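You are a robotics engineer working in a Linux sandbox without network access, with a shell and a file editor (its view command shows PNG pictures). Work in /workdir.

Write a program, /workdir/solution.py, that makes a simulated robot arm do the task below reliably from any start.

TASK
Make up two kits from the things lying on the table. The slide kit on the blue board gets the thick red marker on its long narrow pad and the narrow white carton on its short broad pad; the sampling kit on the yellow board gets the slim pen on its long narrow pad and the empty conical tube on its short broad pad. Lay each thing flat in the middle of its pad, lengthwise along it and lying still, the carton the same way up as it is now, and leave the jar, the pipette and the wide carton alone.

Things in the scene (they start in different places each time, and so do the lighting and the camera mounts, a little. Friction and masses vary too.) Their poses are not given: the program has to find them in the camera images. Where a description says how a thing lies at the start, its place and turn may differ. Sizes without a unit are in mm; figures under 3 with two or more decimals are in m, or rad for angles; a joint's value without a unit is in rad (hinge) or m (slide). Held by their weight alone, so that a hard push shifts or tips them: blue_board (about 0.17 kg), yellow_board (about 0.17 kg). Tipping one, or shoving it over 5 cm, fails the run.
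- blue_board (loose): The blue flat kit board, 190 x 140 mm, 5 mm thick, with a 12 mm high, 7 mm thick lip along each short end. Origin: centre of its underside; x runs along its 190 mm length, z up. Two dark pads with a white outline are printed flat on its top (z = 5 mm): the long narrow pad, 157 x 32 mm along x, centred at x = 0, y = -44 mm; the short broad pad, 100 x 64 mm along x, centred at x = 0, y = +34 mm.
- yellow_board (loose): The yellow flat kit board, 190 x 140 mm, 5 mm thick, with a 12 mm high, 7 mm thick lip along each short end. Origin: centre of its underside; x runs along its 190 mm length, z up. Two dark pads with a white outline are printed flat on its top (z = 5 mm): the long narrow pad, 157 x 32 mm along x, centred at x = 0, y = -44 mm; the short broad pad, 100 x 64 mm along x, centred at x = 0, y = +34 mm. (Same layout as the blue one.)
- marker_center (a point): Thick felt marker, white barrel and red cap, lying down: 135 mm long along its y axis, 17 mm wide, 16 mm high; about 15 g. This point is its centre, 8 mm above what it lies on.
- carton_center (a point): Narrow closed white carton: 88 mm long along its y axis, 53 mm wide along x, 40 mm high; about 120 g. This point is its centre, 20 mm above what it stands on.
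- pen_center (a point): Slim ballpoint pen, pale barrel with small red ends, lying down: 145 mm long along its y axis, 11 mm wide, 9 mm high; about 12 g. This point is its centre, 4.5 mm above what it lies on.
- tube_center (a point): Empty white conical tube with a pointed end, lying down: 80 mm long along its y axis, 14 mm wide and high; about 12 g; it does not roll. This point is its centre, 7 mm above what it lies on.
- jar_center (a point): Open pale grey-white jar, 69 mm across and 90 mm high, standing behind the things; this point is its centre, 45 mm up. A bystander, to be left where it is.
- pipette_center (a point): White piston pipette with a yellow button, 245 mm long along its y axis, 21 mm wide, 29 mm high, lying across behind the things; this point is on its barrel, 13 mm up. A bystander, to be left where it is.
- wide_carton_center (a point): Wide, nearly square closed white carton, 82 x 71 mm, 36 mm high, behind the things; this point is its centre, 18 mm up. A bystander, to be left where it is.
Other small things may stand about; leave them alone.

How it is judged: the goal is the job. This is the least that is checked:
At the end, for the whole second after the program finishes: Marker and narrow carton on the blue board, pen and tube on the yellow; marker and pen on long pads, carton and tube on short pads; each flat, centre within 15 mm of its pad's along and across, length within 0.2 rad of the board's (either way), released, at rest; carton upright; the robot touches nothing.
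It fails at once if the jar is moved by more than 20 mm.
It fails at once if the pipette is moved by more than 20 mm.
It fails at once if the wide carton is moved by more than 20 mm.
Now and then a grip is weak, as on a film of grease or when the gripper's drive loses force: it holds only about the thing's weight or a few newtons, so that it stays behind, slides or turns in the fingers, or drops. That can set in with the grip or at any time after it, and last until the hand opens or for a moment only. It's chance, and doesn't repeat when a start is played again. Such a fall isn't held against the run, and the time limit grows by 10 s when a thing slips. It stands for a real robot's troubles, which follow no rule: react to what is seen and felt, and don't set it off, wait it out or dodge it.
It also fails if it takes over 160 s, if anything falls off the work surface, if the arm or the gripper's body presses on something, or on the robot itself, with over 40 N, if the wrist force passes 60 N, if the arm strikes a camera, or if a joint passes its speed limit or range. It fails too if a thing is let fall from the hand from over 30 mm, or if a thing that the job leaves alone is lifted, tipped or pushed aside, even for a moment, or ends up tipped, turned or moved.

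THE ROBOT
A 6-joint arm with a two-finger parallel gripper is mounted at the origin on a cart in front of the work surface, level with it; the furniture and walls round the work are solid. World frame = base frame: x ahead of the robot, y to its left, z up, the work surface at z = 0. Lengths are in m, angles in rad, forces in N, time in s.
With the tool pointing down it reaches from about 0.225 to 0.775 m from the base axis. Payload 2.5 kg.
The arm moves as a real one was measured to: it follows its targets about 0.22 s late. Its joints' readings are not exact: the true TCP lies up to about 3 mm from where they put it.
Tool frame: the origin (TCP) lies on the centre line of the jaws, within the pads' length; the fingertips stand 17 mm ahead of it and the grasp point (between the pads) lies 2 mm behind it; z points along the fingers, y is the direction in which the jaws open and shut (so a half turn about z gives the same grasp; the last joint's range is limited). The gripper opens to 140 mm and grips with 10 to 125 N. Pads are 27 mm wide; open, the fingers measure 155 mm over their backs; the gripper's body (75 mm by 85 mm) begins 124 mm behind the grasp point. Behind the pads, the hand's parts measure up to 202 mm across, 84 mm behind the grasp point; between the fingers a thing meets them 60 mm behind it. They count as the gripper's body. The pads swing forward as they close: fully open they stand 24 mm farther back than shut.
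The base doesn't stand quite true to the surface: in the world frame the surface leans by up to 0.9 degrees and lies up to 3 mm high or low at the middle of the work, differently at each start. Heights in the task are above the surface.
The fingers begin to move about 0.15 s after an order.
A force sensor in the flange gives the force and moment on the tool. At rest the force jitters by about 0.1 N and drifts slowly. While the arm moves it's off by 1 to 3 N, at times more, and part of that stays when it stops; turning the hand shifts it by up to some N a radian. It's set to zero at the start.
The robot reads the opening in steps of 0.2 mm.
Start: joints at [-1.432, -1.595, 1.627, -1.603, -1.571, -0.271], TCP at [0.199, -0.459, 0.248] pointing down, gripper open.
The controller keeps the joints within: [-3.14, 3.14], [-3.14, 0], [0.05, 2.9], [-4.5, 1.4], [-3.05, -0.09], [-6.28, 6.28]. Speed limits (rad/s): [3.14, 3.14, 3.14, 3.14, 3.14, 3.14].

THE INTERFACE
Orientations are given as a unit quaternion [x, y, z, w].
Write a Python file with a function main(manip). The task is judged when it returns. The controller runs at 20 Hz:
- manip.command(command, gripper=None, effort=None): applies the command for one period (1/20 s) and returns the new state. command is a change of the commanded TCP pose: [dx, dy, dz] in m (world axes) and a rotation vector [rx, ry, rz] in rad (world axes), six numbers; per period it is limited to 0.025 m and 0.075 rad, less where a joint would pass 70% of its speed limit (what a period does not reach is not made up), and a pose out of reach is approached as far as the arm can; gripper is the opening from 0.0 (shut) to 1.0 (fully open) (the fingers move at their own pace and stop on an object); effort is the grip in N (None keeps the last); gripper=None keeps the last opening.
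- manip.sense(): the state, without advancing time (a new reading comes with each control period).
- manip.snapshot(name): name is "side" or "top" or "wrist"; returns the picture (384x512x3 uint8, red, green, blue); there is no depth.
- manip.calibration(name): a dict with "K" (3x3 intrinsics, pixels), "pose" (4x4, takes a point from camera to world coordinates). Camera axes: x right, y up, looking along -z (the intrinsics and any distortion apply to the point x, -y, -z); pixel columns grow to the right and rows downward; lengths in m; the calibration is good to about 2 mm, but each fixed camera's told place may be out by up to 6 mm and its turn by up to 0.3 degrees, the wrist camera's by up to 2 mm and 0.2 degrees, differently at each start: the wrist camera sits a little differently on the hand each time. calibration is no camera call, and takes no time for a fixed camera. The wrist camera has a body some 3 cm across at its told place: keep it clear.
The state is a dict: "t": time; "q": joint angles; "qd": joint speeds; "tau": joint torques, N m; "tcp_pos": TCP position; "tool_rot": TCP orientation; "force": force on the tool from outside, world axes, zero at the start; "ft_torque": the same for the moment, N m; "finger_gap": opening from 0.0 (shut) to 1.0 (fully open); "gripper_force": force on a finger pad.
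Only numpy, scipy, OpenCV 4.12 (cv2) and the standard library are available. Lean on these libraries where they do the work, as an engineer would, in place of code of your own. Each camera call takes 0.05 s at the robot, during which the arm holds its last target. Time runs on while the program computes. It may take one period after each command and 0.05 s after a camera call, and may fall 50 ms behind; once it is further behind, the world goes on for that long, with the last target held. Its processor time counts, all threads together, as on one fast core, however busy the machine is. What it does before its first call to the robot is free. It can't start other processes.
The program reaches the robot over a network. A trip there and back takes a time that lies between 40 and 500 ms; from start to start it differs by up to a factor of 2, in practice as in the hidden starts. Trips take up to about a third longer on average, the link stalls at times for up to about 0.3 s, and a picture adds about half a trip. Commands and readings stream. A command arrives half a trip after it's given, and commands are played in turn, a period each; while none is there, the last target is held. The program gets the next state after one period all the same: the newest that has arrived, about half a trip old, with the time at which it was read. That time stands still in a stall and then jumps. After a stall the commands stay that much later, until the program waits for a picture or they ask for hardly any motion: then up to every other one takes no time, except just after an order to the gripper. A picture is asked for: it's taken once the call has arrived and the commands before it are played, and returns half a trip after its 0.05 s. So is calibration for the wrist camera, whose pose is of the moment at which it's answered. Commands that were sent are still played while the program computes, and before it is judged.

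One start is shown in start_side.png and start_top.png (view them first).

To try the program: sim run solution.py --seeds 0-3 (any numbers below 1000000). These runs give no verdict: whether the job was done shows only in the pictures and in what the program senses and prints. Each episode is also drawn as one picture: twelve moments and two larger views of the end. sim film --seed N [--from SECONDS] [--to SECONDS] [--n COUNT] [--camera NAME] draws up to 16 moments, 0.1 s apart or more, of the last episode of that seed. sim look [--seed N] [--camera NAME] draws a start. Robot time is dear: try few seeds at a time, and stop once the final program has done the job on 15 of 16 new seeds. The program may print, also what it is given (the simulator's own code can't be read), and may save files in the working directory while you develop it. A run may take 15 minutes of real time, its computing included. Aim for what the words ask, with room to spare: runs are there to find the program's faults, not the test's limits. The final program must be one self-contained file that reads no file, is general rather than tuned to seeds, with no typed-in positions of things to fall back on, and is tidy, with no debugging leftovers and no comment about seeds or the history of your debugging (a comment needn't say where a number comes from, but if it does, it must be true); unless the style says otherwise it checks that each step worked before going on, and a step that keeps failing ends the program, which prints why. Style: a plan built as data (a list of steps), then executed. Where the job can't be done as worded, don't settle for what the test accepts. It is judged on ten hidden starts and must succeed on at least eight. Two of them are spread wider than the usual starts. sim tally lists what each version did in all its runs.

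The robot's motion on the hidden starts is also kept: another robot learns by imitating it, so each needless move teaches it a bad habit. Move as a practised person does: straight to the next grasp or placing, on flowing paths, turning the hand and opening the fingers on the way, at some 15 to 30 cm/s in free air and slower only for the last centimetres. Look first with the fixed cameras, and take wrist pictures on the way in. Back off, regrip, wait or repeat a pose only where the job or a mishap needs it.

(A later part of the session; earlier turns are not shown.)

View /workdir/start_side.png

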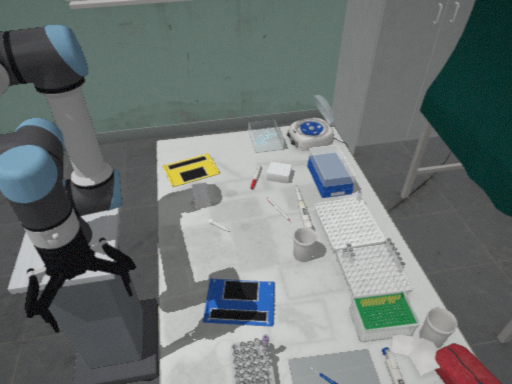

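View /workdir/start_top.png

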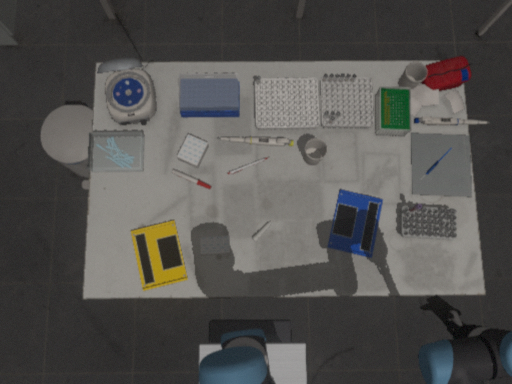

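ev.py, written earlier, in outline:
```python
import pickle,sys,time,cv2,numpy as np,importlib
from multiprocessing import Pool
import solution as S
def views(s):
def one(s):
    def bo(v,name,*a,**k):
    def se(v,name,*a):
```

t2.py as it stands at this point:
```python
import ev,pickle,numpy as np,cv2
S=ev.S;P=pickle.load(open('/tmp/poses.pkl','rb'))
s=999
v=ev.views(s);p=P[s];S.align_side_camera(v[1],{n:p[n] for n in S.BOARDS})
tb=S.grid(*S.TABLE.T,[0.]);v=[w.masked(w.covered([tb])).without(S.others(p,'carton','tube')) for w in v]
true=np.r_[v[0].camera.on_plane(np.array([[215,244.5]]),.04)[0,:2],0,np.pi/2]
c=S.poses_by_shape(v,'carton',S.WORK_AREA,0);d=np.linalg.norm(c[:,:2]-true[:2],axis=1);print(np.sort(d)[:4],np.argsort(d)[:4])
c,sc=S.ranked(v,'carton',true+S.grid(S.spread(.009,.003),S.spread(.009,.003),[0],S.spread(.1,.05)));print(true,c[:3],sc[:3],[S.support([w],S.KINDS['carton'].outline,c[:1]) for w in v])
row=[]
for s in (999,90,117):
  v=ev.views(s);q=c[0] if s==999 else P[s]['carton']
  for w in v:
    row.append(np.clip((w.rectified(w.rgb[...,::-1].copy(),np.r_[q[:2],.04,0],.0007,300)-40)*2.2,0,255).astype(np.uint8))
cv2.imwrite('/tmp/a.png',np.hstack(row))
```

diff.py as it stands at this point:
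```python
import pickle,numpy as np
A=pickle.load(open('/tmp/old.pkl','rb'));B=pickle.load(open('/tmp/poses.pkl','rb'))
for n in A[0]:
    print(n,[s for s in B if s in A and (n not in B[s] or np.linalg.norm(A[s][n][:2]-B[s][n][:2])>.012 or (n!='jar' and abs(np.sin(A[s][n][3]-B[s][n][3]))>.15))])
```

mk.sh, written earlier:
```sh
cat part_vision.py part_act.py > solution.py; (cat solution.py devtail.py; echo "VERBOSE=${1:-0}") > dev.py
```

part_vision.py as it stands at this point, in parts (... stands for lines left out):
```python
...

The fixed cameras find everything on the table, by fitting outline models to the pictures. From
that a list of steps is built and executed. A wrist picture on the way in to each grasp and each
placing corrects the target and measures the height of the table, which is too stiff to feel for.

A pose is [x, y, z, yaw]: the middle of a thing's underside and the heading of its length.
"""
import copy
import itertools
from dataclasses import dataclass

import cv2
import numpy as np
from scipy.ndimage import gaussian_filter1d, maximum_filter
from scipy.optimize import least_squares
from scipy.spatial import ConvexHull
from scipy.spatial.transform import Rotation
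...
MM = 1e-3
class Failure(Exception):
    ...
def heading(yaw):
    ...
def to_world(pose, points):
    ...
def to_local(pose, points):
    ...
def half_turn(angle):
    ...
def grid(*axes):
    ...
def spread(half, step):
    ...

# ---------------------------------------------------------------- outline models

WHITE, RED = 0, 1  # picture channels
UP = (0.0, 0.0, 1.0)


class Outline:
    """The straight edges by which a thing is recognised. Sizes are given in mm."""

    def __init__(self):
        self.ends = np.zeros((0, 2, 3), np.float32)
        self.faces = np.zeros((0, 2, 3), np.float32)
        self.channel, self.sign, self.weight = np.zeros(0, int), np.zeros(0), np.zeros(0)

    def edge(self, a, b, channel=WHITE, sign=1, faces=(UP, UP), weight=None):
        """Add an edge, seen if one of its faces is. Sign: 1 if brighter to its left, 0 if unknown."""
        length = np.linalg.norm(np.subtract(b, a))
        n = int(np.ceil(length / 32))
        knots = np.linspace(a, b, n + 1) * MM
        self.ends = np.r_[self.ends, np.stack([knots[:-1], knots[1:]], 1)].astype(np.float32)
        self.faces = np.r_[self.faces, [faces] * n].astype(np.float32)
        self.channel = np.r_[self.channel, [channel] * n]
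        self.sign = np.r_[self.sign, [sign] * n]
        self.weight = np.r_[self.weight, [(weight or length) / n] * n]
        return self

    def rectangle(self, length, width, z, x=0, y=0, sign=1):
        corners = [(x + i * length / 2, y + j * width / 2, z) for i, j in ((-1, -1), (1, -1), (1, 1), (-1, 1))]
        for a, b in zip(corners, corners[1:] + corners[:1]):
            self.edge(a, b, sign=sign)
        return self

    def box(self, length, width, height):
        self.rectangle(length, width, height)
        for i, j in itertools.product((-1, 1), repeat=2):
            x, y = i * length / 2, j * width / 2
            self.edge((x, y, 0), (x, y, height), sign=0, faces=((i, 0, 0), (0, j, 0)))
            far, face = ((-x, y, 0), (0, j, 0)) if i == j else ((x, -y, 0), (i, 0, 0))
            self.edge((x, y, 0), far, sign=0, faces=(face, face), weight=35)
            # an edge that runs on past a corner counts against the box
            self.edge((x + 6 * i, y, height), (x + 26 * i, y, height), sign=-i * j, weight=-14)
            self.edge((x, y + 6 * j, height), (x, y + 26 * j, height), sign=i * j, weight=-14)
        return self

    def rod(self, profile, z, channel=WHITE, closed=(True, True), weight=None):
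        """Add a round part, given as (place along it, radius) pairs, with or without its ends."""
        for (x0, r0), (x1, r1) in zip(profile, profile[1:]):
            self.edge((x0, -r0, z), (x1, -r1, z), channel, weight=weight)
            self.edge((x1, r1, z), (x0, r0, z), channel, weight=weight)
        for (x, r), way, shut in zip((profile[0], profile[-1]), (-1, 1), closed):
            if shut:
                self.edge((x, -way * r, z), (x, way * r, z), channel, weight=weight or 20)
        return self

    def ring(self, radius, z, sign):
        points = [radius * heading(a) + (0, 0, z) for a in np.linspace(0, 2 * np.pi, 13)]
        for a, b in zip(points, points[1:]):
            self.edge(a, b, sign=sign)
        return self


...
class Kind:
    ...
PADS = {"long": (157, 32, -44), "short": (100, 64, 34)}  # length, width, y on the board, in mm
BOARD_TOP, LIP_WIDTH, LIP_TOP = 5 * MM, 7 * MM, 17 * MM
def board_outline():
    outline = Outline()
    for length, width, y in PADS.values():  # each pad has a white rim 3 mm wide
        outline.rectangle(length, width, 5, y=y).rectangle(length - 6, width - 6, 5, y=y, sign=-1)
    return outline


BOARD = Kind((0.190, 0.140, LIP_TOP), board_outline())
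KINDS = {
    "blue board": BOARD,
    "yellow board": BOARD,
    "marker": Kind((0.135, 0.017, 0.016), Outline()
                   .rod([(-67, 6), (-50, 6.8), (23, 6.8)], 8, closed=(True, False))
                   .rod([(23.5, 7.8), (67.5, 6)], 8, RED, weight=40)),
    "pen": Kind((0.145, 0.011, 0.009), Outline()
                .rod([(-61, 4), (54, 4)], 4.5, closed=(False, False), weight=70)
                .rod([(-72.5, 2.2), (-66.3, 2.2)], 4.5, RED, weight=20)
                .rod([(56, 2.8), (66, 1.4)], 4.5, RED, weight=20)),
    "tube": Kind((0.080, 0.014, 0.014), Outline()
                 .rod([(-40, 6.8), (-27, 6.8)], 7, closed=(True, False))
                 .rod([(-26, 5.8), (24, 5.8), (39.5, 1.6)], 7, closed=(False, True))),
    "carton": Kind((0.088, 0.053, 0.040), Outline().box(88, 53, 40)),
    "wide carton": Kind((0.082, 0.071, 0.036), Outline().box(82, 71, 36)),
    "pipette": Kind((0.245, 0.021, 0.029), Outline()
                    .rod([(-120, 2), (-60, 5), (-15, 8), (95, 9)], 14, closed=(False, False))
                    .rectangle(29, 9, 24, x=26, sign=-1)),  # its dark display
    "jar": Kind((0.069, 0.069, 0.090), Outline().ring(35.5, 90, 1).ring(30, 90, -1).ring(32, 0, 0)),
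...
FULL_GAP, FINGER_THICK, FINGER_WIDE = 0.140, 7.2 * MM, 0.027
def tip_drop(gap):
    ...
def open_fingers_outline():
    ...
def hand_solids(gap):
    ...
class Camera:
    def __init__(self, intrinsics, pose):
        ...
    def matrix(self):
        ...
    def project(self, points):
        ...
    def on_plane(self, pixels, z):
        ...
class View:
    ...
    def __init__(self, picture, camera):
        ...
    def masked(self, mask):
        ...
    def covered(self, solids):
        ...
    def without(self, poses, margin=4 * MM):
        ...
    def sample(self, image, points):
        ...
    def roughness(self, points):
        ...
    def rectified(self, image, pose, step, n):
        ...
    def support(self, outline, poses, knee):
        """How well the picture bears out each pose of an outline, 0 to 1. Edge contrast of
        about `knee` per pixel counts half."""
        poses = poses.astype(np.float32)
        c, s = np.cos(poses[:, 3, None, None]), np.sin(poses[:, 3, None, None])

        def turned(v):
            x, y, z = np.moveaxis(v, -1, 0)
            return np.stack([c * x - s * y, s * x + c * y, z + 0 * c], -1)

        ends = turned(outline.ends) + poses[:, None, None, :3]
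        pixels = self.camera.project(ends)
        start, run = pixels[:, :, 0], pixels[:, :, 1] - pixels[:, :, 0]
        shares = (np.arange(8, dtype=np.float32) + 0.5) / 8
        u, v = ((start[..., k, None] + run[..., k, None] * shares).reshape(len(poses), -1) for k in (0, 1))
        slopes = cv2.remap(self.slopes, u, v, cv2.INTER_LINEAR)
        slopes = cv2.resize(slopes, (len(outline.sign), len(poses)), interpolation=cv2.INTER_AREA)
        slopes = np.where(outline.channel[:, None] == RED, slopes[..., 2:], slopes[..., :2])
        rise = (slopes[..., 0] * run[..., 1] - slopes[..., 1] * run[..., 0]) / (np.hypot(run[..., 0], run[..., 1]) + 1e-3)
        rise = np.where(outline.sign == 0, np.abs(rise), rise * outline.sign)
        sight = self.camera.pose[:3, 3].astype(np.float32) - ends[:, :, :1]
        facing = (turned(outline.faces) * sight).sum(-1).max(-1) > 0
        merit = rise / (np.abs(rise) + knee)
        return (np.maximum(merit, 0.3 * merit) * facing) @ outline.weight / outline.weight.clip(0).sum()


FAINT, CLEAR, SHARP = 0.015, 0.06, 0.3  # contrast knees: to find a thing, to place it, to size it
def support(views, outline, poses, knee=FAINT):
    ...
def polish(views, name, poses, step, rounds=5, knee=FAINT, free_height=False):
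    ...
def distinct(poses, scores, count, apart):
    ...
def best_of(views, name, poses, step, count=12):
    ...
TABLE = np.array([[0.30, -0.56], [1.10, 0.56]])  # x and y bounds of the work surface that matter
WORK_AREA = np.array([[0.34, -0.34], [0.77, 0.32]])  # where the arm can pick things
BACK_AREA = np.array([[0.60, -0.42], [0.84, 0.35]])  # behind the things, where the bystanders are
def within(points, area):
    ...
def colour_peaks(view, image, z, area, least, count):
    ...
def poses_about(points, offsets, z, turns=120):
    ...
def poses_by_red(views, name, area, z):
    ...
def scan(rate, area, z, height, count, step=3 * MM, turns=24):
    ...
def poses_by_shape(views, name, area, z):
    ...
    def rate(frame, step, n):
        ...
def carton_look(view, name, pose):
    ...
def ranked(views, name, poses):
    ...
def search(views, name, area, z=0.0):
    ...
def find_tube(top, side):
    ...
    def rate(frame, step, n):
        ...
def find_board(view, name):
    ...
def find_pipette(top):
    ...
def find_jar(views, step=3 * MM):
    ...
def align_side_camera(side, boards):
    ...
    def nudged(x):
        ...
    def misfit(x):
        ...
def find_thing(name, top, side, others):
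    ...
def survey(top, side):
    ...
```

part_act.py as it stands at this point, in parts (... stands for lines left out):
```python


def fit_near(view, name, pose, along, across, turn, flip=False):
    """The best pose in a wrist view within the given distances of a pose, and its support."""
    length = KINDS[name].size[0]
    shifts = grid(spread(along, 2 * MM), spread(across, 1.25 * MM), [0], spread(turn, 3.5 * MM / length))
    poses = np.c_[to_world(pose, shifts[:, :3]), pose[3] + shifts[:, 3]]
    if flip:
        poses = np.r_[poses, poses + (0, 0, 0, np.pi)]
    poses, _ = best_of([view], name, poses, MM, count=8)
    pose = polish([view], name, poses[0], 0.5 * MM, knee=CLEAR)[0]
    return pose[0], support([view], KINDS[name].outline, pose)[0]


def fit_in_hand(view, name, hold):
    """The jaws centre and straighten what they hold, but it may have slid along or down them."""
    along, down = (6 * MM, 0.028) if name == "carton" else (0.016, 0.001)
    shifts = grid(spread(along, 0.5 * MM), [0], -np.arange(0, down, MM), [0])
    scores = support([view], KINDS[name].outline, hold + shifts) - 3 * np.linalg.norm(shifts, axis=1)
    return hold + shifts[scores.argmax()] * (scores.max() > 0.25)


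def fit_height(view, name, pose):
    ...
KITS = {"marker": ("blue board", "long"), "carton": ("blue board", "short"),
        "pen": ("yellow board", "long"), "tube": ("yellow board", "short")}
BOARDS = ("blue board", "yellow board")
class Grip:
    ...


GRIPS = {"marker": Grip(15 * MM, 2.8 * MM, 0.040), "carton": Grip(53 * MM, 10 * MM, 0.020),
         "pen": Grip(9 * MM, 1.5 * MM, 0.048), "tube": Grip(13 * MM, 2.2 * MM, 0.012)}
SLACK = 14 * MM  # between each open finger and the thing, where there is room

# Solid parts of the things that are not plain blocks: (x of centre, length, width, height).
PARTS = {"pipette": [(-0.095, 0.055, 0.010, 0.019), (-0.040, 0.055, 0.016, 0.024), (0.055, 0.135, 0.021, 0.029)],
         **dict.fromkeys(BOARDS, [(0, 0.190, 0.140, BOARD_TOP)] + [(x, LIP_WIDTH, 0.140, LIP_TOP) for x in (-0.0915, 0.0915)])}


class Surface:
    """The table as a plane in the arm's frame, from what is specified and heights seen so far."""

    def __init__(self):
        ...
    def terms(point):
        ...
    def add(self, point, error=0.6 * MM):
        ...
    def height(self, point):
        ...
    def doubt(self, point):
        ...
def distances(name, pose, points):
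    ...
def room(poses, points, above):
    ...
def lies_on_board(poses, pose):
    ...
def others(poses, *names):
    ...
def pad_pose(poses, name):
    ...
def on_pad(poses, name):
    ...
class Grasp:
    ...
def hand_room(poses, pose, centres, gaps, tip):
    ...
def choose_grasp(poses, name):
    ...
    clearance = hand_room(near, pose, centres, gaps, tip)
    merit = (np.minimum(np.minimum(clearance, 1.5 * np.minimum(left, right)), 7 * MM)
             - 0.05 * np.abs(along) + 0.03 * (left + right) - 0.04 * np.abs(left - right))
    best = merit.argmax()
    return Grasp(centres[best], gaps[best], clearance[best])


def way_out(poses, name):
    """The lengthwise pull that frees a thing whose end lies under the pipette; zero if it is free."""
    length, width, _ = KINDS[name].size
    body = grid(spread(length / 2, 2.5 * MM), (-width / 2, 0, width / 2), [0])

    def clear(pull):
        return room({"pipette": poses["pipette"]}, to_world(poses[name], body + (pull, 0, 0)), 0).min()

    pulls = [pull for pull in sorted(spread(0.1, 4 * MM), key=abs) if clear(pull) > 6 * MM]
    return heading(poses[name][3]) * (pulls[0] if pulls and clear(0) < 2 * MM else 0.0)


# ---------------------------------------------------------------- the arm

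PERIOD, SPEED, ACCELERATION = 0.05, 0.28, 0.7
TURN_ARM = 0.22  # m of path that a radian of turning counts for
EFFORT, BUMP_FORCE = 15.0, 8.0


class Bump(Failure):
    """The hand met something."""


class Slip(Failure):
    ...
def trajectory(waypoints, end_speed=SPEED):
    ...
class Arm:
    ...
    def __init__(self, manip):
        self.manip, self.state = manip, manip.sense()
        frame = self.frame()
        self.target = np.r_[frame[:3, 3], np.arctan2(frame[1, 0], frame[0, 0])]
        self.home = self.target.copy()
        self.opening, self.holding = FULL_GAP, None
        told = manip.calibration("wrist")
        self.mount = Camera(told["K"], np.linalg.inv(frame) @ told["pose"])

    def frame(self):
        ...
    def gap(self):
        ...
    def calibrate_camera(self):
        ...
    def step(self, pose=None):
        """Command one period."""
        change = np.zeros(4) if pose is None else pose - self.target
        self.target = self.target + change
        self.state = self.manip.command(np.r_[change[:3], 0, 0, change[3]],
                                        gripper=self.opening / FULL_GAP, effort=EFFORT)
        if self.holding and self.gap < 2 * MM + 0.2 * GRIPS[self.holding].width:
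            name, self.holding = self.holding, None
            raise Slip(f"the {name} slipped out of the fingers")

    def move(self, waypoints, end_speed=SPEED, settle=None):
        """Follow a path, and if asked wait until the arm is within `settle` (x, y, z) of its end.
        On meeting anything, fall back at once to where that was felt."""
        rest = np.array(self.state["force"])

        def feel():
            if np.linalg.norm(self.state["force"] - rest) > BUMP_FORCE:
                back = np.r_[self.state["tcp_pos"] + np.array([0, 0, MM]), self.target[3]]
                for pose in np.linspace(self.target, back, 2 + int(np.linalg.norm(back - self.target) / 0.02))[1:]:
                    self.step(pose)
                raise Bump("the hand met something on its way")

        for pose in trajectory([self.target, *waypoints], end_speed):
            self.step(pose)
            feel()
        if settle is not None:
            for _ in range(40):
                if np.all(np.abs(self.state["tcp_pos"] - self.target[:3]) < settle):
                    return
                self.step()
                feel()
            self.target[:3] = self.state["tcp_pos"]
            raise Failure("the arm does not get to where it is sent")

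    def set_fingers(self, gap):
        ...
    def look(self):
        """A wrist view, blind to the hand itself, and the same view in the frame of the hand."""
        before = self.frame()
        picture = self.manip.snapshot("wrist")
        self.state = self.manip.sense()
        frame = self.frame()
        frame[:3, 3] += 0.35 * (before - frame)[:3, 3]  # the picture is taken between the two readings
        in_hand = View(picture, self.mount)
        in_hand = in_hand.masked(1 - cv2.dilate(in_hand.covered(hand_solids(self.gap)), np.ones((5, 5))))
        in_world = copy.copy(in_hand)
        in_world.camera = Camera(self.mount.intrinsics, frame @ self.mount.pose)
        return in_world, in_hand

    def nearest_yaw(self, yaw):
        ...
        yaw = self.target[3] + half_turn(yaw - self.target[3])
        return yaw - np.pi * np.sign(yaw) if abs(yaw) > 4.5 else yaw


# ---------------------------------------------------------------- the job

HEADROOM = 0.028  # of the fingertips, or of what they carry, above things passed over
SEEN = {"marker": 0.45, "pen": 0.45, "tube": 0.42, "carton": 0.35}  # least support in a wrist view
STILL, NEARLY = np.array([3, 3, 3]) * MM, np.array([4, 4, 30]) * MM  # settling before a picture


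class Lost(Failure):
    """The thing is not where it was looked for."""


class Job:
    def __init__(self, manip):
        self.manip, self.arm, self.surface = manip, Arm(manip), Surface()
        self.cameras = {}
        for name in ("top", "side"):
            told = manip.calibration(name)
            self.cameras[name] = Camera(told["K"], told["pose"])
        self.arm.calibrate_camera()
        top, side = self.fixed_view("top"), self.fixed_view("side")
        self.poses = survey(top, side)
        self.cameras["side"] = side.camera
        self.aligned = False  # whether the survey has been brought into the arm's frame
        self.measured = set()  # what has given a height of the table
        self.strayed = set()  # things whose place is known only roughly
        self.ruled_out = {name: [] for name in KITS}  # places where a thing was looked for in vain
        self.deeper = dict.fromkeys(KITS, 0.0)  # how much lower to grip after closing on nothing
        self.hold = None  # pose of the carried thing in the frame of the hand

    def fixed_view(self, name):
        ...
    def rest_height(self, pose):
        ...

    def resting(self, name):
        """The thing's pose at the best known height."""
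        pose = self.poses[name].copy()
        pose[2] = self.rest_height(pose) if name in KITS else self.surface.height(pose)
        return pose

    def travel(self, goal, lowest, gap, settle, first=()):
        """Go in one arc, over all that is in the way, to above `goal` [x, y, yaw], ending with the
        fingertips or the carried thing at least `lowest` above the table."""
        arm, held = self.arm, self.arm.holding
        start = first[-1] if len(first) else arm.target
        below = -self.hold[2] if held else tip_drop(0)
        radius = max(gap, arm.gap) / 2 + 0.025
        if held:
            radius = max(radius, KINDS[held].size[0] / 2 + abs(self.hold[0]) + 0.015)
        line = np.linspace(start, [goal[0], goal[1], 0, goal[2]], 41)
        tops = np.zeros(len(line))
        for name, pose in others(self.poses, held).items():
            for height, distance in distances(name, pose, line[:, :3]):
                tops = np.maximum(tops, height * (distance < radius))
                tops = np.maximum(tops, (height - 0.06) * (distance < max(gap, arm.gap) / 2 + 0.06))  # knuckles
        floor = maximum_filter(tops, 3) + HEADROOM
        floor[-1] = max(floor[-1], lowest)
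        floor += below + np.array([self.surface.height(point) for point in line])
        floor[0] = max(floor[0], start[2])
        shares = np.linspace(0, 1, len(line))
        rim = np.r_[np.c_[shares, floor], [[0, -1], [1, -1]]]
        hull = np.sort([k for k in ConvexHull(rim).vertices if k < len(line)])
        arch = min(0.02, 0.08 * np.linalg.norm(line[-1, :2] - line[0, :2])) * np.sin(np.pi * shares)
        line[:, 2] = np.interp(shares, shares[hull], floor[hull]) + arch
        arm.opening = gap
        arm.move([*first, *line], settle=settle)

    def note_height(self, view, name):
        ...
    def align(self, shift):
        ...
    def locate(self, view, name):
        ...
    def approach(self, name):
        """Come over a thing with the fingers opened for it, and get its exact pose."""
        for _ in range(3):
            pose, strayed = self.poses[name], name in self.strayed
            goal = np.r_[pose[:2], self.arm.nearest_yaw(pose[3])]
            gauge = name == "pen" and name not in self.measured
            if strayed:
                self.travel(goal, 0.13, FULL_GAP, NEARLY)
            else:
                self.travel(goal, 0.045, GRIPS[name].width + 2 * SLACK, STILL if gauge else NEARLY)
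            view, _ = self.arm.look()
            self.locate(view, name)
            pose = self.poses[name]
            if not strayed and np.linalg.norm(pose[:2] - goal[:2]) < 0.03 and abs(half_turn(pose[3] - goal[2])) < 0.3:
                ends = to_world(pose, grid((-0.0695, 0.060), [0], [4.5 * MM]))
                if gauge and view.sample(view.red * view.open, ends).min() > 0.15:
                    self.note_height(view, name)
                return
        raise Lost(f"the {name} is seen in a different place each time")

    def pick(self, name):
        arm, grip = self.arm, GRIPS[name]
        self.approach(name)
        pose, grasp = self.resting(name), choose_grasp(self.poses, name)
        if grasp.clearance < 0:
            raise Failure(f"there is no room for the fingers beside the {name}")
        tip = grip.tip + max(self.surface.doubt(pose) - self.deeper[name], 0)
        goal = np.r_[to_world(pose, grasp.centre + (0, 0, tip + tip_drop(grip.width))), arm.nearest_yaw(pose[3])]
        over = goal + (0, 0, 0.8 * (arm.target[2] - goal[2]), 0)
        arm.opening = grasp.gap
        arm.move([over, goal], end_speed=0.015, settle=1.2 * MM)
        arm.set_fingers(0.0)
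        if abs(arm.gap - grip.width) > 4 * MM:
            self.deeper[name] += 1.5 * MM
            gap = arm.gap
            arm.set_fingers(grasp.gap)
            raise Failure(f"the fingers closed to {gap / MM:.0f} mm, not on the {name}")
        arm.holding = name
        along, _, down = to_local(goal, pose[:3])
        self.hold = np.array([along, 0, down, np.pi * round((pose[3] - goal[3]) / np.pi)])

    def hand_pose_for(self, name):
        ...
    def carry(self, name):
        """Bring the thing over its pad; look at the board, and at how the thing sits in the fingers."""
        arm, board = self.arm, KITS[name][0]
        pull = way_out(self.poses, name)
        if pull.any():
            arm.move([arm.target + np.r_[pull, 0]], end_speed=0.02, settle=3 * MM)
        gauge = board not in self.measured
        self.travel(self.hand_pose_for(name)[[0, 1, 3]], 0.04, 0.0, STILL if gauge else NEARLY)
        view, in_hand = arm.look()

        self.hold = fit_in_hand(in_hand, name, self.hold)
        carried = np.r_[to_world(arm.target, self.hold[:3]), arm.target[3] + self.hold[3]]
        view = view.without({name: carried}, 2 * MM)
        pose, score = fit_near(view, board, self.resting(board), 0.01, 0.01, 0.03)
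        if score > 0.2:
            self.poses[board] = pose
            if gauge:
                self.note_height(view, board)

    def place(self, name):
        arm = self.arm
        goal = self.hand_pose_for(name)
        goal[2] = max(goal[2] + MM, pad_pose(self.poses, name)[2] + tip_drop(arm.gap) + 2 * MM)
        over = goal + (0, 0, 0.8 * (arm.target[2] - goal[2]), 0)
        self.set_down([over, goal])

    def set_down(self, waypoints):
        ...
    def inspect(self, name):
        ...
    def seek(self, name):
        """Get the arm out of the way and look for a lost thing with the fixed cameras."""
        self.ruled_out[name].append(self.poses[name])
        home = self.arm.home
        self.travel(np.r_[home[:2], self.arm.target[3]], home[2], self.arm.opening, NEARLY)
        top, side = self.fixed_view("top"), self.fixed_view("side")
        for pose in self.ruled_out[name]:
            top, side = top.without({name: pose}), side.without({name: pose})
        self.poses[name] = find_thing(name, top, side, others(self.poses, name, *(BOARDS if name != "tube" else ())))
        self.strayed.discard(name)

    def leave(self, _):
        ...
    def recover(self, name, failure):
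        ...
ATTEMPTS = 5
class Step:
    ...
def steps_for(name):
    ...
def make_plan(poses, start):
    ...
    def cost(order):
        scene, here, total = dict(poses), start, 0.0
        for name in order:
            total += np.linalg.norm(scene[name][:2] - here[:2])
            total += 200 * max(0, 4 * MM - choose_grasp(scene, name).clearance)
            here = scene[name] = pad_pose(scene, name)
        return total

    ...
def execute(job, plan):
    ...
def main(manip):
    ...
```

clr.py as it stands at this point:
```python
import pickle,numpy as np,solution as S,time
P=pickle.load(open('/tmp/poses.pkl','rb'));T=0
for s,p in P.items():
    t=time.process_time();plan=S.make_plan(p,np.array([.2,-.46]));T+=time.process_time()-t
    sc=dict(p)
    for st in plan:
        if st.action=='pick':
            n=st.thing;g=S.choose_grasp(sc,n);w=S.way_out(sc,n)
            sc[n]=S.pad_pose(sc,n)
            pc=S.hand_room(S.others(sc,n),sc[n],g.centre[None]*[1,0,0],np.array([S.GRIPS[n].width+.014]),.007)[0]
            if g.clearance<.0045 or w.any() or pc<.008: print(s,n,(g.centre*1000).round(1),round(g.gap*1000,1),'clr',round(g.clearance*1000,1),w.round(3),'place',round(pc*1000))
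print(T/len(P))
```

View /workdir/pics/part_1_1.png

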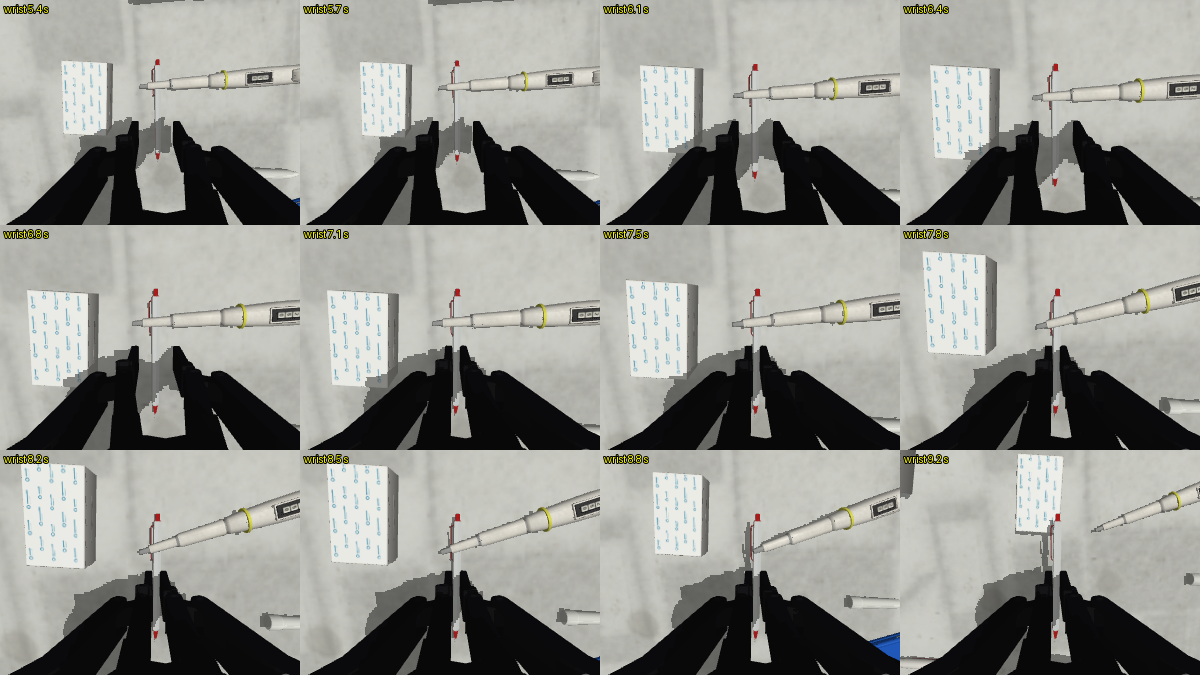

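```bash
cd /workdir; cat > t2.py <<'E'
import ev,pickle,numpy as np,cv2
S=ev.S;P=pickle.load(open('/tmp/poses.pkl','rb'))
acc=0
for s in range(60):
    w=ev.views(s)[0];p=P[s]['pipette']+[0,0,.015,0];acc=acc+w.rectified(w.rgb,p,.0002,1400)[600:800]
a=(acc/60*1.5).clip(0,255).astype(np.uint8)[...,::-1].copy()
r=pickle.load(open('data/run003_644.pkl','rb'));F=[f for f in r['fits'] if f['name']=='pipette'][0]
w=S.View(r['pics'][3]['im'],S.Camera(r['wrist']['K'],F['cam']))
im=np.vstack([a]+[w.rectified(r['pics'][3]['im'][...,::-1].copy(),F['pose']+[0,0,z,0],.0002,1400)[600:800] for z in (.015,.025)])
for k in range(0,1400,50): cv2.line(im,(k,0),(k,600 if k==700 else 15),(0,0,255),1)
cv2.imwrite('/tmp/a.png',im)
E
python3 t2.py
```

View /tmp/a.png

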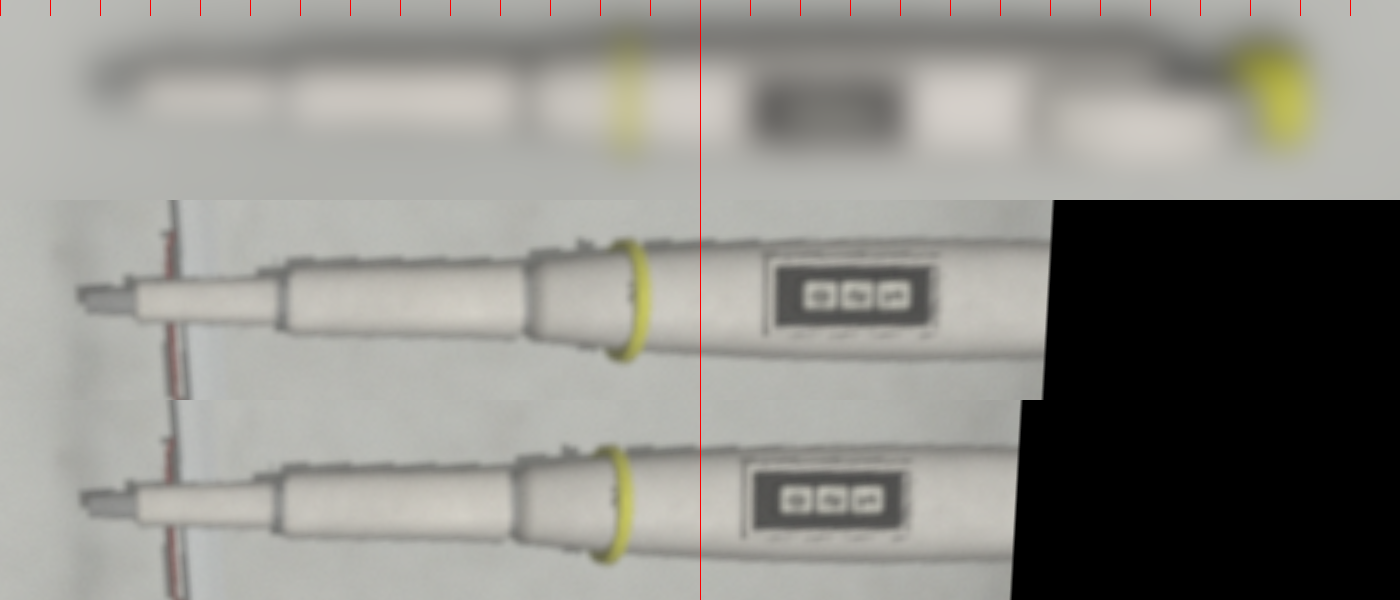

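```bash
cd /workdir; python3 - <<'E'
s=open('part_vision.py').read()
a=s.index("class Outline"); b=s.index("    def rod(")
s=s[:a]+'''class Outline:
    """The straight edges by which a thing is recognised. Sizes are given in mm."""

    def __init__(self):
        self.ends = np.zeros((0, 2, 3), np.float32)
        self.faces = np.zeros((0, 2, 3), np.float32)
        self.channel, self.reverse, self.weight = np.zeros(0, int), np.zeros(0), np.zeros(0)

    def edge(self, a, b, channel=WHITE, sign=1, reverse=-0.3, faces=(UP, UP), weight=None):
        """Add an edge that is brighter to its left (sign 1) or right (-1) and is seen if one of its
        faces is. Contrast the other way round counts `reverse` times as much."""
        length = np.linalg.norm(np.subtract(b, a))
        n = int(np.ceil(length / 32))
        knots = np.linspace(a, b, n + 1)[::sign] * MM
        self.ends = np.r_[self.ends, np.stack([knots[:-1], knots[1:]], 1)].astype(np.float32)
        self.faces = np.r_[self.faces, [faces] * n].astype(np.float32)
        self.channel = np.r_[self.channel, [channel] * n]
        self.reverse = np.r_[self.reverse, [reverse] * n]
        self.weight = np.r_[self.weight, [(weight or length) / n] * n]
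        return self

    def rectangle(self, length, width, z, x=0, y=0, **looks):
        corners = [(x + i * length / 2, y + j * width / 2, z) for i, j in ((-1, -1), (1, -1), (1, 1), (-1, 1))]
        for a, b in zip(corners, corners[1:] + corners[:1]):
            self.edge(a, b, **looks)
        return self

    def box(self, length, width, height):
        self.rectangle(length, width, height)
        for i, j in itertools.product((-1, 1), repeat=2):
            x, y = i * length / 2, j * width / 2
            self.edge((x, y, 0), (x, y, height), reverse=1, faces=((i, 0, 0), (0, j, 0)))
            far, face = ((-x, y, 0), (0, j, 0)) if i == j else ((x, -y, 0), (i, 0, 0))
            self.edge((x, y, 0), far, reverse=1, faces=(face, face), weight=35)
            # an edge that runs on past a corner counts against the box
            self.edge((x + 6 * i, y, height), (x + 26 * i, y, height), sign=-i * j, weight=-14)
            self.edge((x, y + 6 * j, height), (x, y + 26 * j, height), sign=i * j, weight=-14)
        return self

'''+s[b:]
s=s.replace("""    def ring(self, radius, z, sign):""","""    def ring(self, radius, z, **looks):""").replace("""            self.edge(a, b, sign=sign)
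        return self


@data""","""            self.edge(a, b, **looks)
        return self


@data""").replace(".ring(35.5, 90, 1).ring(30, 90, -1).ring(32, 0, 0)",".ring(35.5, 90).ring(30, 90, sign=-1).ring(32, 0, reverse=1)")
s=s.replace("        rise = np.where(outline.sign == 0, np.abs(rise), rise * outline.sign)\n","").replace("len(outline.sign)","len(outline.weight)")
s=s.replace("(np.maximum(merit, 0.3 * merit) * facing)","(np.where(merit > 0, merit, -merit * outline.reverse) * facing)")
s=s.replace("""                    .rod([(-120, 2), (-60, 5), (-15, 8), (95, 9)], 14, closed=(False, False))
                    .rectangle(29, 9, 24, x=26, sign=-1)),""","""                    .rod([(-112, 3.5), (-84, 4)], 14, closed=(False, False))
                    .rod([(-83, 6.3), (-34, 7), (-10, 9), (90, 9.5)], 14, closed=(False, False))
                    .rectangle(30, 11, 25, x=26, sign=-1)),""")
s=s.replace("""    "wide carton": Kind(""","""    # close up, in the hand's shadow, the top can be darker than the table
    "carton close up": Kind((0.088, 0.053, 0.040), Outline().rectangle(88, 53, 40, reverse=0.7)),
    "wide carton": Kind(""")
open('part_vision.py','w').write(s)
E
sh mk.sh; cat > t2.py <<'E'
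import pickle,glob,numpy as np,solution as S,cv2
np.set_printoptions(precision=1,suppress=True,linewidth=220)
for f in sorted(glob.glob('data/run*')):
    r=pickle.load(open(f,'rb'))
    F=[x for x in r['fits'] if x['name']=='carton' and abs(x['cam'][0,3])<.1][0];p=r['pics'][F['pic']]
    v=S.View(p['im'],S.Camera(r['wrist']['K'],F['cam']));v=v.masked(1 - cv2.dilate(v.covered(S.hand_solids(.0525)), np.ones((5, 5))))
    g=S.grid(S.spread(.006,.0005),S.spread(.001,.0005),np.arange(-.025,.006,.001),[0])
    for n in ('carton','carton close up'):
      for k in (.015,.06,.3):
        sc=S.support([v],S.KINDS[n].outline,F['prior']+g,k);print(f,n,k,g[sc.argmax()]*1000,round(sc.max(),2))
    st=[s[2] for s in r['states']];Fo=np.array([s['force'] for s in st]);k=np.abs(Fo).max(1).argmax();print(st[k]['t'],Fo[k-6:k+7].T)
    C=np.array([s[0] for s in r['states']]);z=np.array([s['tcp_pos'][2] for s in st])
    d=(C[:,2]<0)&(np.linalg.norm(C[:,:2],axis=1)<.0005);print('descent Fz',np.sort(Fo[d,2])[[0,1,-2,-1]])
E
python3 t2.py
```

```text
data/run000_597.pkl carton 0.015 [-1.  0. -2.  0.] 0.46
data/run000_597.pkl carton 0.06 [-0.5  0.  -2.   0. ] 0.33
data/run000_597.pkl carton 0.3 [-0.5  0.  -2.   0. ] 0.15
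data/run000_597.pkl carton close up 0.015 [-1.  0. -3.  0.] 0.62
data/run000_597.pkl carton close up 0.06 [-1.  0. -3.  0.] 0.49
data/run000_597.pkl carton close up 0.3 [-0.5  0.  -2.   0. ] 0.24
14.925 [[-0.7 -0.5 -0.8 -1.1 -1.2 -0.8 -0.7 -0.9 -0.7 -0.9 -1.5 -1.  -1.6]
 [-6.2 -6.2 -7.1 -6.4 -6.9 -6.6 -7.4 -6.2 -5.8 -5.8 -6.5 -6.4 -6.8]
 [ 1.1  1.1  1.3  1.4  0.6  0.5  0.2  0.5  0.6  0.3 -0.1  0.2  0.6]]
descent Fz [-0.9 -0.9  1.3  1.4]
data/run001_924.pkl carton 0.015 [-1. -1. -6.  0.] 0.39
data/run001_924.pkl carton 0.06 [-1. -1. -6.  0.] 0.26
data/run001_924.pkl carton 0.3 [-1. -1. -6.  0.] 0.1
data/run001_924.pkl carton close up 0.015 [4. 1. 2. 0.] 0.54
data/run001_924.pkl carton close up 0.06 [4. 1. 3. 0.] 0.38
data/run001_924.pkl carton close up 0.3 [4.5 1.  4.  0. ] 0.16
6.0833 [[ 0.8  1.2  1.   0.8  0.9  1.  -0.9 -0.3 -0.2 -0.4  0.2  1.5  0.9]
 [-1.4 -1.7 -1.2 -1.6 -1.3 -1.4 -0.3 -0.8 -0.9 -1.  -1.  -1.4 -1.1]
 [ 0.2 -0.1 -0.3 -0.4 -0.2 -0.2 15.1  4.1  4.2  4.2  3.5 -0.2 -2.5]]
descent Fz [-2.3 -2.2  0.8  1. ]
data/run002_144.pkl carton 0.015 [0.5 1.  0.  0. ] 0.47
data/run002_144.pkl carton 0.06 [0.5 0.5 0.  0. ] 0.37
data/run002_144.pkl carton 0.3 [0.5 0.5 0.  0. ] 0.18
data/run002_144.pkl carton close up 0.015 [ 0.  -0.5 -2.   0. ] 0.64
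data/run002_144.pkl carton close up 0.06 [ 0.  0. -1.  0.] 0.52
data/run002_144.pkl carton close up 0.3 [ 0.  0. -1.  0.] 0.26
33.8917 [[-4.4 -4.5 -5.  -4.8 -4.9 -5.1 -5.8 -4.2 -4.1 -4.  -3.2 -4.2 -4.2]
 [ 2.   3.2  2.2  1.3  2.   1.6  1.4  1.   0.6  2.2  1.2  1.5  1.6]
 [ 0.2 -0.1  0.  -0.4 -0.1 -0.4  0.1 -1.1 -0.3 -0.9  1.1  1.2  0.6]]
descent Fz [-1.6 -1.6  1.   1.2]
data/run003_644.pkl carton 0.015 [ 0.5  0.  -8.   0. ] 0.46
data/run003_644.pkl carton 0.06 [ 0.  0. -8.  0.] 0.34
data/run003_644.pkl carton 0.3 [ 0.  0. -9.  0.] 0.14
data/run003_644.pkl carton close up 0.015 [  0.   -0.5 -10.    0. ] 0.64
data/run003_644.pkl carton close up 0.06 [ 0.5  0.  -8.   0. ] 0.49
data/run003_644.pkl carton close up 0.3 [ 0.5  0.  -8.   0. ] 0.23
37.6167 [[-4.4 -4.2 -3.7 -4.1 -3.6 -4.1 -3.2 -3.9 -3.2 -3.  -3.5 -3.  -3. ]
 [12.2 13.1 12.9 12.6 12.6 13.3 13.8 12.9 13.1 12.3 12.6 11.4 12.5]
 [-0.9 -0.5  0.2  0.2  0.4  0.1  0.1 -0.  -0.5 -0.9 -0.8  0.1  0.3]]
descent Fz [-1.5 -1.4  1.9  1.9]
```

```bash
cd /workdir; python3 - <<'E'
s=open('part_act.py').read()
s=s.replace('''    length = KINDS[name].size[0]
    shifts = grid(spread(along, 2 * MM)''','''    name = close_up(name)
    length = KINDS[name].size[0]
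    shifts = grid(spread(along, 2 * MM)''')
s=s.replace('''def fit_near(''','''def close_up(name):
    return "carton close up" if name == "carton" else name


def fit_near(''')
s=s.replace('''    shifts = grid(spread(along, 0.5 * MM), [0], -np.arange(0, down, MM), [0])
    scores = support([view], KINDS[name].outline, hold + shifts) - 3 * np.linalg.norm(shifts, axis=1)
    return hold + shifts[scores.argmax()] * (scores.max() > 0.25)
''','''    shifts = grid(spread(along, 0.5 * MM), spread(0.5 * MM, 0.5 * MM), -np.arange(0, down, MM), [0])
    scores = support([view], KINDS[close_up(name)].outline, hold + shifts, CLEAR)
    scores -= 4 * np.linalg.norm(shifts, axis=1)
    return hold + shifts[scores.argmax()] * (scores.max() > 0.15)
''')
s=s.replace("[(-0.095, 0.055, 0.010, 0.019), (-0.040, 0.055, 0.016, 0.024), (0.055, 0.135, 0.021, 0.029)],",
"[(-0.104, 0.040, 0.008, 0.019), (-0.059, 0.050, 0.015, 0.022),\n                     (0.016, 0.100, 0.023, 0.029), (0.094, 0.057, 0.028, 0.029)],")
a=s.index("def way_out"); b=s.index("# ---------------------------------------------------------------- the arm")
s=s[:a]+'''def way_out(poses, name, grasp):
    """The slide along the table that frees a thing from under the pipette; zero if it lies free.

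    The pipette may rest on the thing. Friction across the pipette would swing it round, so the
    thing goes out along the pipette and past its tip, as far as its neighbours allow."""
    pose, pipette = poses[name], {"pipette": poses["pipette"]}
    length, width, _ = KINDS[name].size
    body = to_world(pose, grid(spread(length / 2, 2 * MM), (-width / 2, 0, width / 2), [0]))
    if room(pipette, body, 0).min() > 0.5 * MM:
        return np.zeros(3)
    fingers = to_world(pose, grasp.centre * (1, 0, 0) + grid((-0.014, 0, 0.014), (-0.013, 0.013), [0]))
    towards, across = grid(np.arange(0, 0.11, 3 * MM), spread(0.045, 3 * MM)).T
    slides = to_world(np.r_[0, 0, 0, poses["pipette"][3]], np.c_[-towards, across, 0 * across])
    points = (slides[:, None] + np.r_[body[::2], fingers]).reshape(-1, 3)
    free, rest = (room(things, points, 0).reshape(len(slides), -1).min(1)
                  for things in (pipette, others(poses, name, "pipette")))
    cost = np.abs(across) + 0.15 * towards + (free < 6 * MM) + 20 * np.maximum(4 * MM - rest, 0)
    return slides[cost.argmin()]


'''+s[b:]
s=s.replace("EFFORT, BUMP_FORCE = 15.0, 8.0","EFFORT = 15.0\nBUMP_FORCE = np.array([25.0, 25.0, 8.0])  # the level parts of the reading drift as the hand turns")
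s=s.replace("if np.linalg.norm(self.state[\"force\"] - rest) > BUMP_FORCE:","if np.any(np.abs(self.state[\"force\"] - rest) > BUMP_FORCE):")
s=s.replace("""        rest = np.array(self.state["force"])
""","""        rest = np.median(self.forces, axis=0)
""")
s=s.replace("""        self.opening, self.holding = FULL_GAP, None
""","""        self.opening, self.holding = FULL_GAP, None
        self.forces = collections.deque([self.state["force"]], 15)
""")
s=s.replace("""effort=EFFORT)
""","""effort=EFFORT)
        self.forces.append(self.state["force"])
""")
s=s.replace("""    def move(self, waypoints, end_speed=SPEED, settle=None):
        \"\"\"Follow a path, and if asked wait until the arm is within `settle` (x, y, z) of its end.
        On meeting anything, fall back at once to where that was felt.\"\"\"""","""    def move(self, waypoints, end_speed=SPEED, settle=None, sink=0.0):
        \"\"\"Follow a path, and if asked go on until the arm is within `settle` (x, y, z) of its end,
        sinking meanwhile. On meeting anything, fall back at once to where that was felt.\"\"\"""")
s=s.replace("""        for pose in trajectory([self.target, *waypoints], end_speed):
""","""        poses = trajectory([self.target, *waypoints], end_speed)
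        if sink:
            poses = np.r_[poses, [poses[-1]] * 6]
            ramp = np.linspace(0, 1, min(len(poses), 12))
            poses[-len(ramp):, 2] -= sink * ramp ** 1.5
        for pose in poses:
""")
s=s.replace("def travel(self, goal, lowest, gap, settle, first=()):","def travel(self, goal, lowest, gap, still=False):")
s=s.replace("""        fingertips or the carried thing at least `lowest` above the table.\"\"\"""","""        fingertips or the carried thing at least `lowest` above the table. Unless the hand is to be
        still there, it is on its way down when this returns.\"\"\"""")
s=s.replace("        start = first[-1] if len(first) else arm.target\n","        start = arm.target\n")
s=s.replace("""        floor[-1] = max(floor[-1], lowest)
        floor += below + np.array([self.surface.height(point) for point in line])
""","""        floor[-1] = max(floor[-1], lowest + SINK * (not still))
        floor += below + np.array([self.surface.height(point) + self.surface.doubt(point) for point in line])
""")
s=s.replace("        arm.move([*first, *line], settle=settle)\n","""        if still:
            arm.move(line, settle=3 * MM)
        else:
            arm.move(line, settle=(6 * MM, 6 * MM, 0.04), sink=SINK)
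""")
s=s.replace("STILL, NEARLY = np.array([3, 3, 3]) * MM, np.array([4, 4, 30]) * MM  # settling before a picture\n","").replace("SEEN = {","SINK = 0.018  # how far the hand goes on down while a wrist picture is taken\nSEEN = {").replace('"carton": 0.35}','"carton": 0.5}')
s=s.replace("self.travel(goal, 0.13, FULL_GAP, NEARLY)","self.travel(goal, 0.12, FULL_GAP)").replace("self.travel(goal, 0.045, GRIPS[name].width + 2 * SLACK, STILL if gauge else NEARLY)","self.travel(goal, 0.035, GRIPS[name].width + 2 * SLACK, still=gauge)")
s=s.replace("0.04, 0.0, STILL if gauge else NEARLY)","0.04 if gauge else 0.027, 0.0, still=gauge)").replace("home[2], self.arm.opening, NEARLY)","home[2], self.arm.opening, still=True)")
s=s.replace("""        pull = way_out(self.poses, name)
        if pull.any():
            arm.move([arm.target + np.r_[pull, 0]], end_speed=0.02, settle=3 * MM)
""","""        if self.slide.any():
            slide, self.slide = self.slide, np.zeros(3)
            slide[2] = self.surface.height(arm.target[:3] + slide) - self.surface.height(arm.target)
            arm.move([arm.target + np.r_[slide, 0]], end_speed=0.02, settle=3 * MM)
""")
s=s.replace("""        along, _, down = to_local""","""        self.slide = way_out(self.poses, name, grasp)
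        along, _, down = to_local""")
s=s.replace("""in the frame of the hand

    def fixed_view""","""in the frame of the hand
        self.slide = np.zeros(3)  # what frees it from under the pipette before it is lifted

    def fixed_view""")
s=s.replace("goal[2] = max(goal[2] + MM,","goal[2] = max(goal[2] + 0.5 * MM,")
s=s.replace("""        over = goal + (0, 0, 0.8 * (arm.target[2] - goal[2]), 0)
        arm.opening""","""        over = goal + (0, 0, 0.9 * (arm.target[2] - goal[2]), 0)
        arm.opening""")
s=s.replace("""            total += 200 * max(0, 4 * MM - choose_grasp(scene, name).clearance)
""","""            grasp = choose_grasp(scene, name)
            total += 200 * max(0, 4 * MM - grasp.clearance)
            total += 50 * abs(way_out(scene, name, grasp) @ heading(scene["pipette"][3] + np.pi / 2))
""")
open('part_act.py','w').write(s)
E
sed -i 's/^import copy/import collections\nimport copy/' part_vision.py; sed -i 's/w=S.way_out(sc,n)/w=S.way_out(sc,n,g)/' clr.py; sh mk.sh 1; export OMP_NUM_THREADS=1 OPENBLAS_NUM_THREADS=1; cp /tmp/poses.pkl /tmp/old.pkl; python3 ev.py | grep -E 'time|pip'; python3 diff.py; python3 clr.py;  sim run dev.py --seeds 1,61
```

```text
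time 0.9475713997826086
pipette score pct [0.44 0.55 0.68] 24:0.09/0.49 111:0.10/0.51 155:0.10/0.58 33:0.14/0.58 136:0.14/0.59 14:0.15/0.69 4:0.15/0.56 77:0.15/0.46 82:0.16/0.57 95:0.16/0.55
blue board []
yellow board []
pen []
pipette []
jar []
wide carton []
carton []
marker []
tube []
1 pen [0. 0. 0.] 37.0 clr 19.5 [-0.001  0.039  0.   ] place 74
32 tube [0. 0. 0.] 15.0 clr 2.3 [0. 0. 0.] place 52
61 pen [0. 0. 0.] 37.0 clr 9.0 [-0.006  0.026  0.   ] place 74
157 tube [0. 0. 0.] 20.0 clr 3.1 [0. 0. 0.] place 52
0.05645696440372667
seed 1: ran (43.58 s, 1.86 s of it while the program computed)
  peaks (forces smoothed over 0.04 s; joint_speed as a share of its limit): {'wrist_N': 8.35, 'joint_speed': 0.43}
  printed:
    Both kits are made up.
       height fingers [-1.3  0.1  0.6  0.7]
       fit pen d=[-6.6  5.2  0.   8.5] z=0.0 s=0.66
       fit pipette d=[ 1.6  1.9  0.  14.7] z=0.0 s=0.73
       fit pen d=[-0.2 -0.   0.   9.6] z=0.0 s=0.65
       height pen [ 668.7  -43.2    2.1 3103.8]
    pick pen 1.9-7.2 gap=8.1 tip=2.1 doubt=0.6 at=[668.7 -43.2  21.  -37.8] Fz=1.3
       hand pen [ 0.5 -0.5  0. ] s=0.62
       fit yellow board d=[ 0.9  1.   0.  17.9] z=1.0 s=0.59
       height yellow board [ 461.6  403.9    3.7 3096.7]
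    carry pen 7.2-11.4 
    place pen 11.4-12.9 
       fit pen d=[ 0.3  0.6  0.  -1.7] z=8.8 s=0.83
    inspect pen 12.9-13.6 OFF=[0.3 0.6 0.1] -0.002
       fit carton d=[ 3.6 -0.7  0.  32.4] z=2.4 s=0.68
    pick carton 13.6-17.8 gap=52.4 tip=10.7 doubt=0.7 at=[699.2  45.5  27.7 -84.9] Fz=1.6
       hand carton [ 0.5  0.  -2. ] s=0.46
       fit blue board d=[ 0.4 -3.   0.  16.3] z=0.8 s=0.45
       height blue board [ 439.8 -284.4    5.7  279.7]
    carry carton 17.8-20.6 
    place carton 20.6-21.9 
       fit carton d=[ 0.1 -0.2  0.  -7.5] z=10.4 s=0.91
    inspect carton 21.9-22.6 OFF=[-0.1  0.2 -0.3] -0.008
       fit blue board d=[ 1.2 -0.2  0.   8.9] z=5.4 s=0.18
       fit tube d=[-5.  -7.6  0.  55.7] z=3.8 s=0.63
    pick tube 22.6-26.3 gap=12.4 tip=2.7 doubt=0.5 at=[ 573.6 -199.2   23.3 1495.6] Fz=1.5
       hand tube [-2.   0.5  0. ] s=0.65
       fit yellow board d=[ 0.2  1.1  0.  -4. ] z=3.5 s=0.64
    carry tube 26.3-30.0 
    place tube 30.0-31.2 
       fit tube d=[  0.9   0.9   0.  -13.2] z=8.6 s=0.89
    inspect tube 31.2-31.9 OFF=[0.9 0.9 0.1] -0.013
       fit marker d=[ 2.6  0.1  0.  13.7] z=4.0 s=0.59
    pick marker 31.9-35.7 gap=14.4 tip=3.2 doubt=0.5 at=[ 457.7  213.3   24.2 1425.4] Fz=2.5
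       hand marker [0. 0. 0.] s=0.60
       fit blue board d=[-0.3 -0.7  0.   2.7] z=5.4 s=0.49
    carry marker 35.7-38.9 
    place marker 38.9-40.6 
       fit marker d=[ 0.4 -0.7  0.  35.5] z=10.4 s=0.84
    inspect marker 40.6-41.3 OFF=[-0.4  0.7 -0. ] 0.036
    saved 005_644
seed 61: ran (41.43 s, 1.9 s of it while the program computed)
  peaks (forces smoothed over 0.04 s; joint_speed as a share of its limit): {'wrist_N': 4.55, 'joint_speed': 0.34}
  printed:
    Both kits are made up.
       height fingers [-1.3 -0.6 -0.5 -4. ]
       fit pen d=[-10.5  -4.    0.   19.2] z=0.0 s=0.56
       fit pipette d=[ 1.2 -7.8  0.  16.8] z=0.0 s=0.51
       fit pen d=[-0.  -0.1  0.  18.8] z=0.0 s=0.52
       height pen [ 702.   100.2    1.1 6721.7]
    pick pen 1.8-7.6 gap=8.5 tip=2.1 doubt=0.6 at=[  691.1    95.1    20.2 -2703.1] Fz=1.2
       hand pen [ 0.  -0.5  0. ] s=0.46
       fit yellow board d=[11.   0.6  0.  12. ] z=0.9 s=0.64
       height yellow board [ 456.3  305.     0.3 3418.2]
    carry pen 7.6-10.9 
    place pen 10.9-12.4 
       fit pen d=[ -1.1  -0.5   0.  -30.7] z=5.3 s=0.78
    inspect pen 12.4-13.2 OFF=[ 1.1  0.5 -0. ] -0.031
       fit tube d=[ -7.7   2.7   0.  -82. ] z=0.7 s=0.63
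       fit carton d=[-12.4   2.2   0.  -39.9] z=0.5 s=0.64
    pick carton 13.2-17.1 gap=52.5 tip=11.2 doubt=1.3 at=[  498.9    25.7    26.5 -2175.1] Fz=3.8
       hand carton [-2.5  0.  -6. ] s=0.36
       fit blue board d=[-6.5 -5.9  0.  13.4] z=0.8 s=0.54
       height blue board [ 542.  -321.4   -1.5  129.2]
    carry carton 17.1-19.7 
    place carton 19.7-21.0 
       fit carton d=[-0.5 -1.5  0.   6.5] z=3.7 s=0.87
    inspect carton 21.0-21.7 OFF=[-0.5 -1.5  0.2] 0.007
       fit tube d=[ -1.2   0.1   0.  105.2] z=-0.3 s=0.82
    pick tube 21.7-25.5 gap=12.4 tip=2.6 doubt=0.4 at=[  545.    -24.5    19.2 -2071.1] Fz=1.7
       hand tube [0. 0. 0.] s=0.60
       fit yellow board d=[0.4 2.  0.  0.2] z=0.4 s=0.62
    carry tube 25.5-28.0 
    place tube 28.0-29.2 
       fit tube d=[-0.4  0.   0.   5.6] z=5.3 s=0.88
    inspect tube 29.2-29.9 OFF=[-0.4  0.  -0.1] 0.006
       fit marker d=[ 8.5 -8.1  0.  61.9] z=1.2 s=0.46
    pick marker 29.9-33.5 gap=14.4 tip=3.3 doubt=0.5 at=[  662.6   206.     21.5 -1912.7] Fz=1.1
       hand marker [1. 0. 0.] s=0.49
       fit blue board d=[-0.3  0.1  0.   3.1] z=-1.4 s=0.47
    carry marker 33.5-37.2 
    place marker 37.2-38.6 
       fit marker d=[ -2.7   0.2   0.  -33.2] z=3.4 s=0.77
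    inspect marker 38.6-39.2 OFF=[ 2.7 -0.2 -0.1] -0.033
    saved 004_524
seed 1 drawn, picture: /workdir/pics/film_8_1.png
seed 61 drawn, picture: /workdir/pics/film_8_61.png
2 run
```

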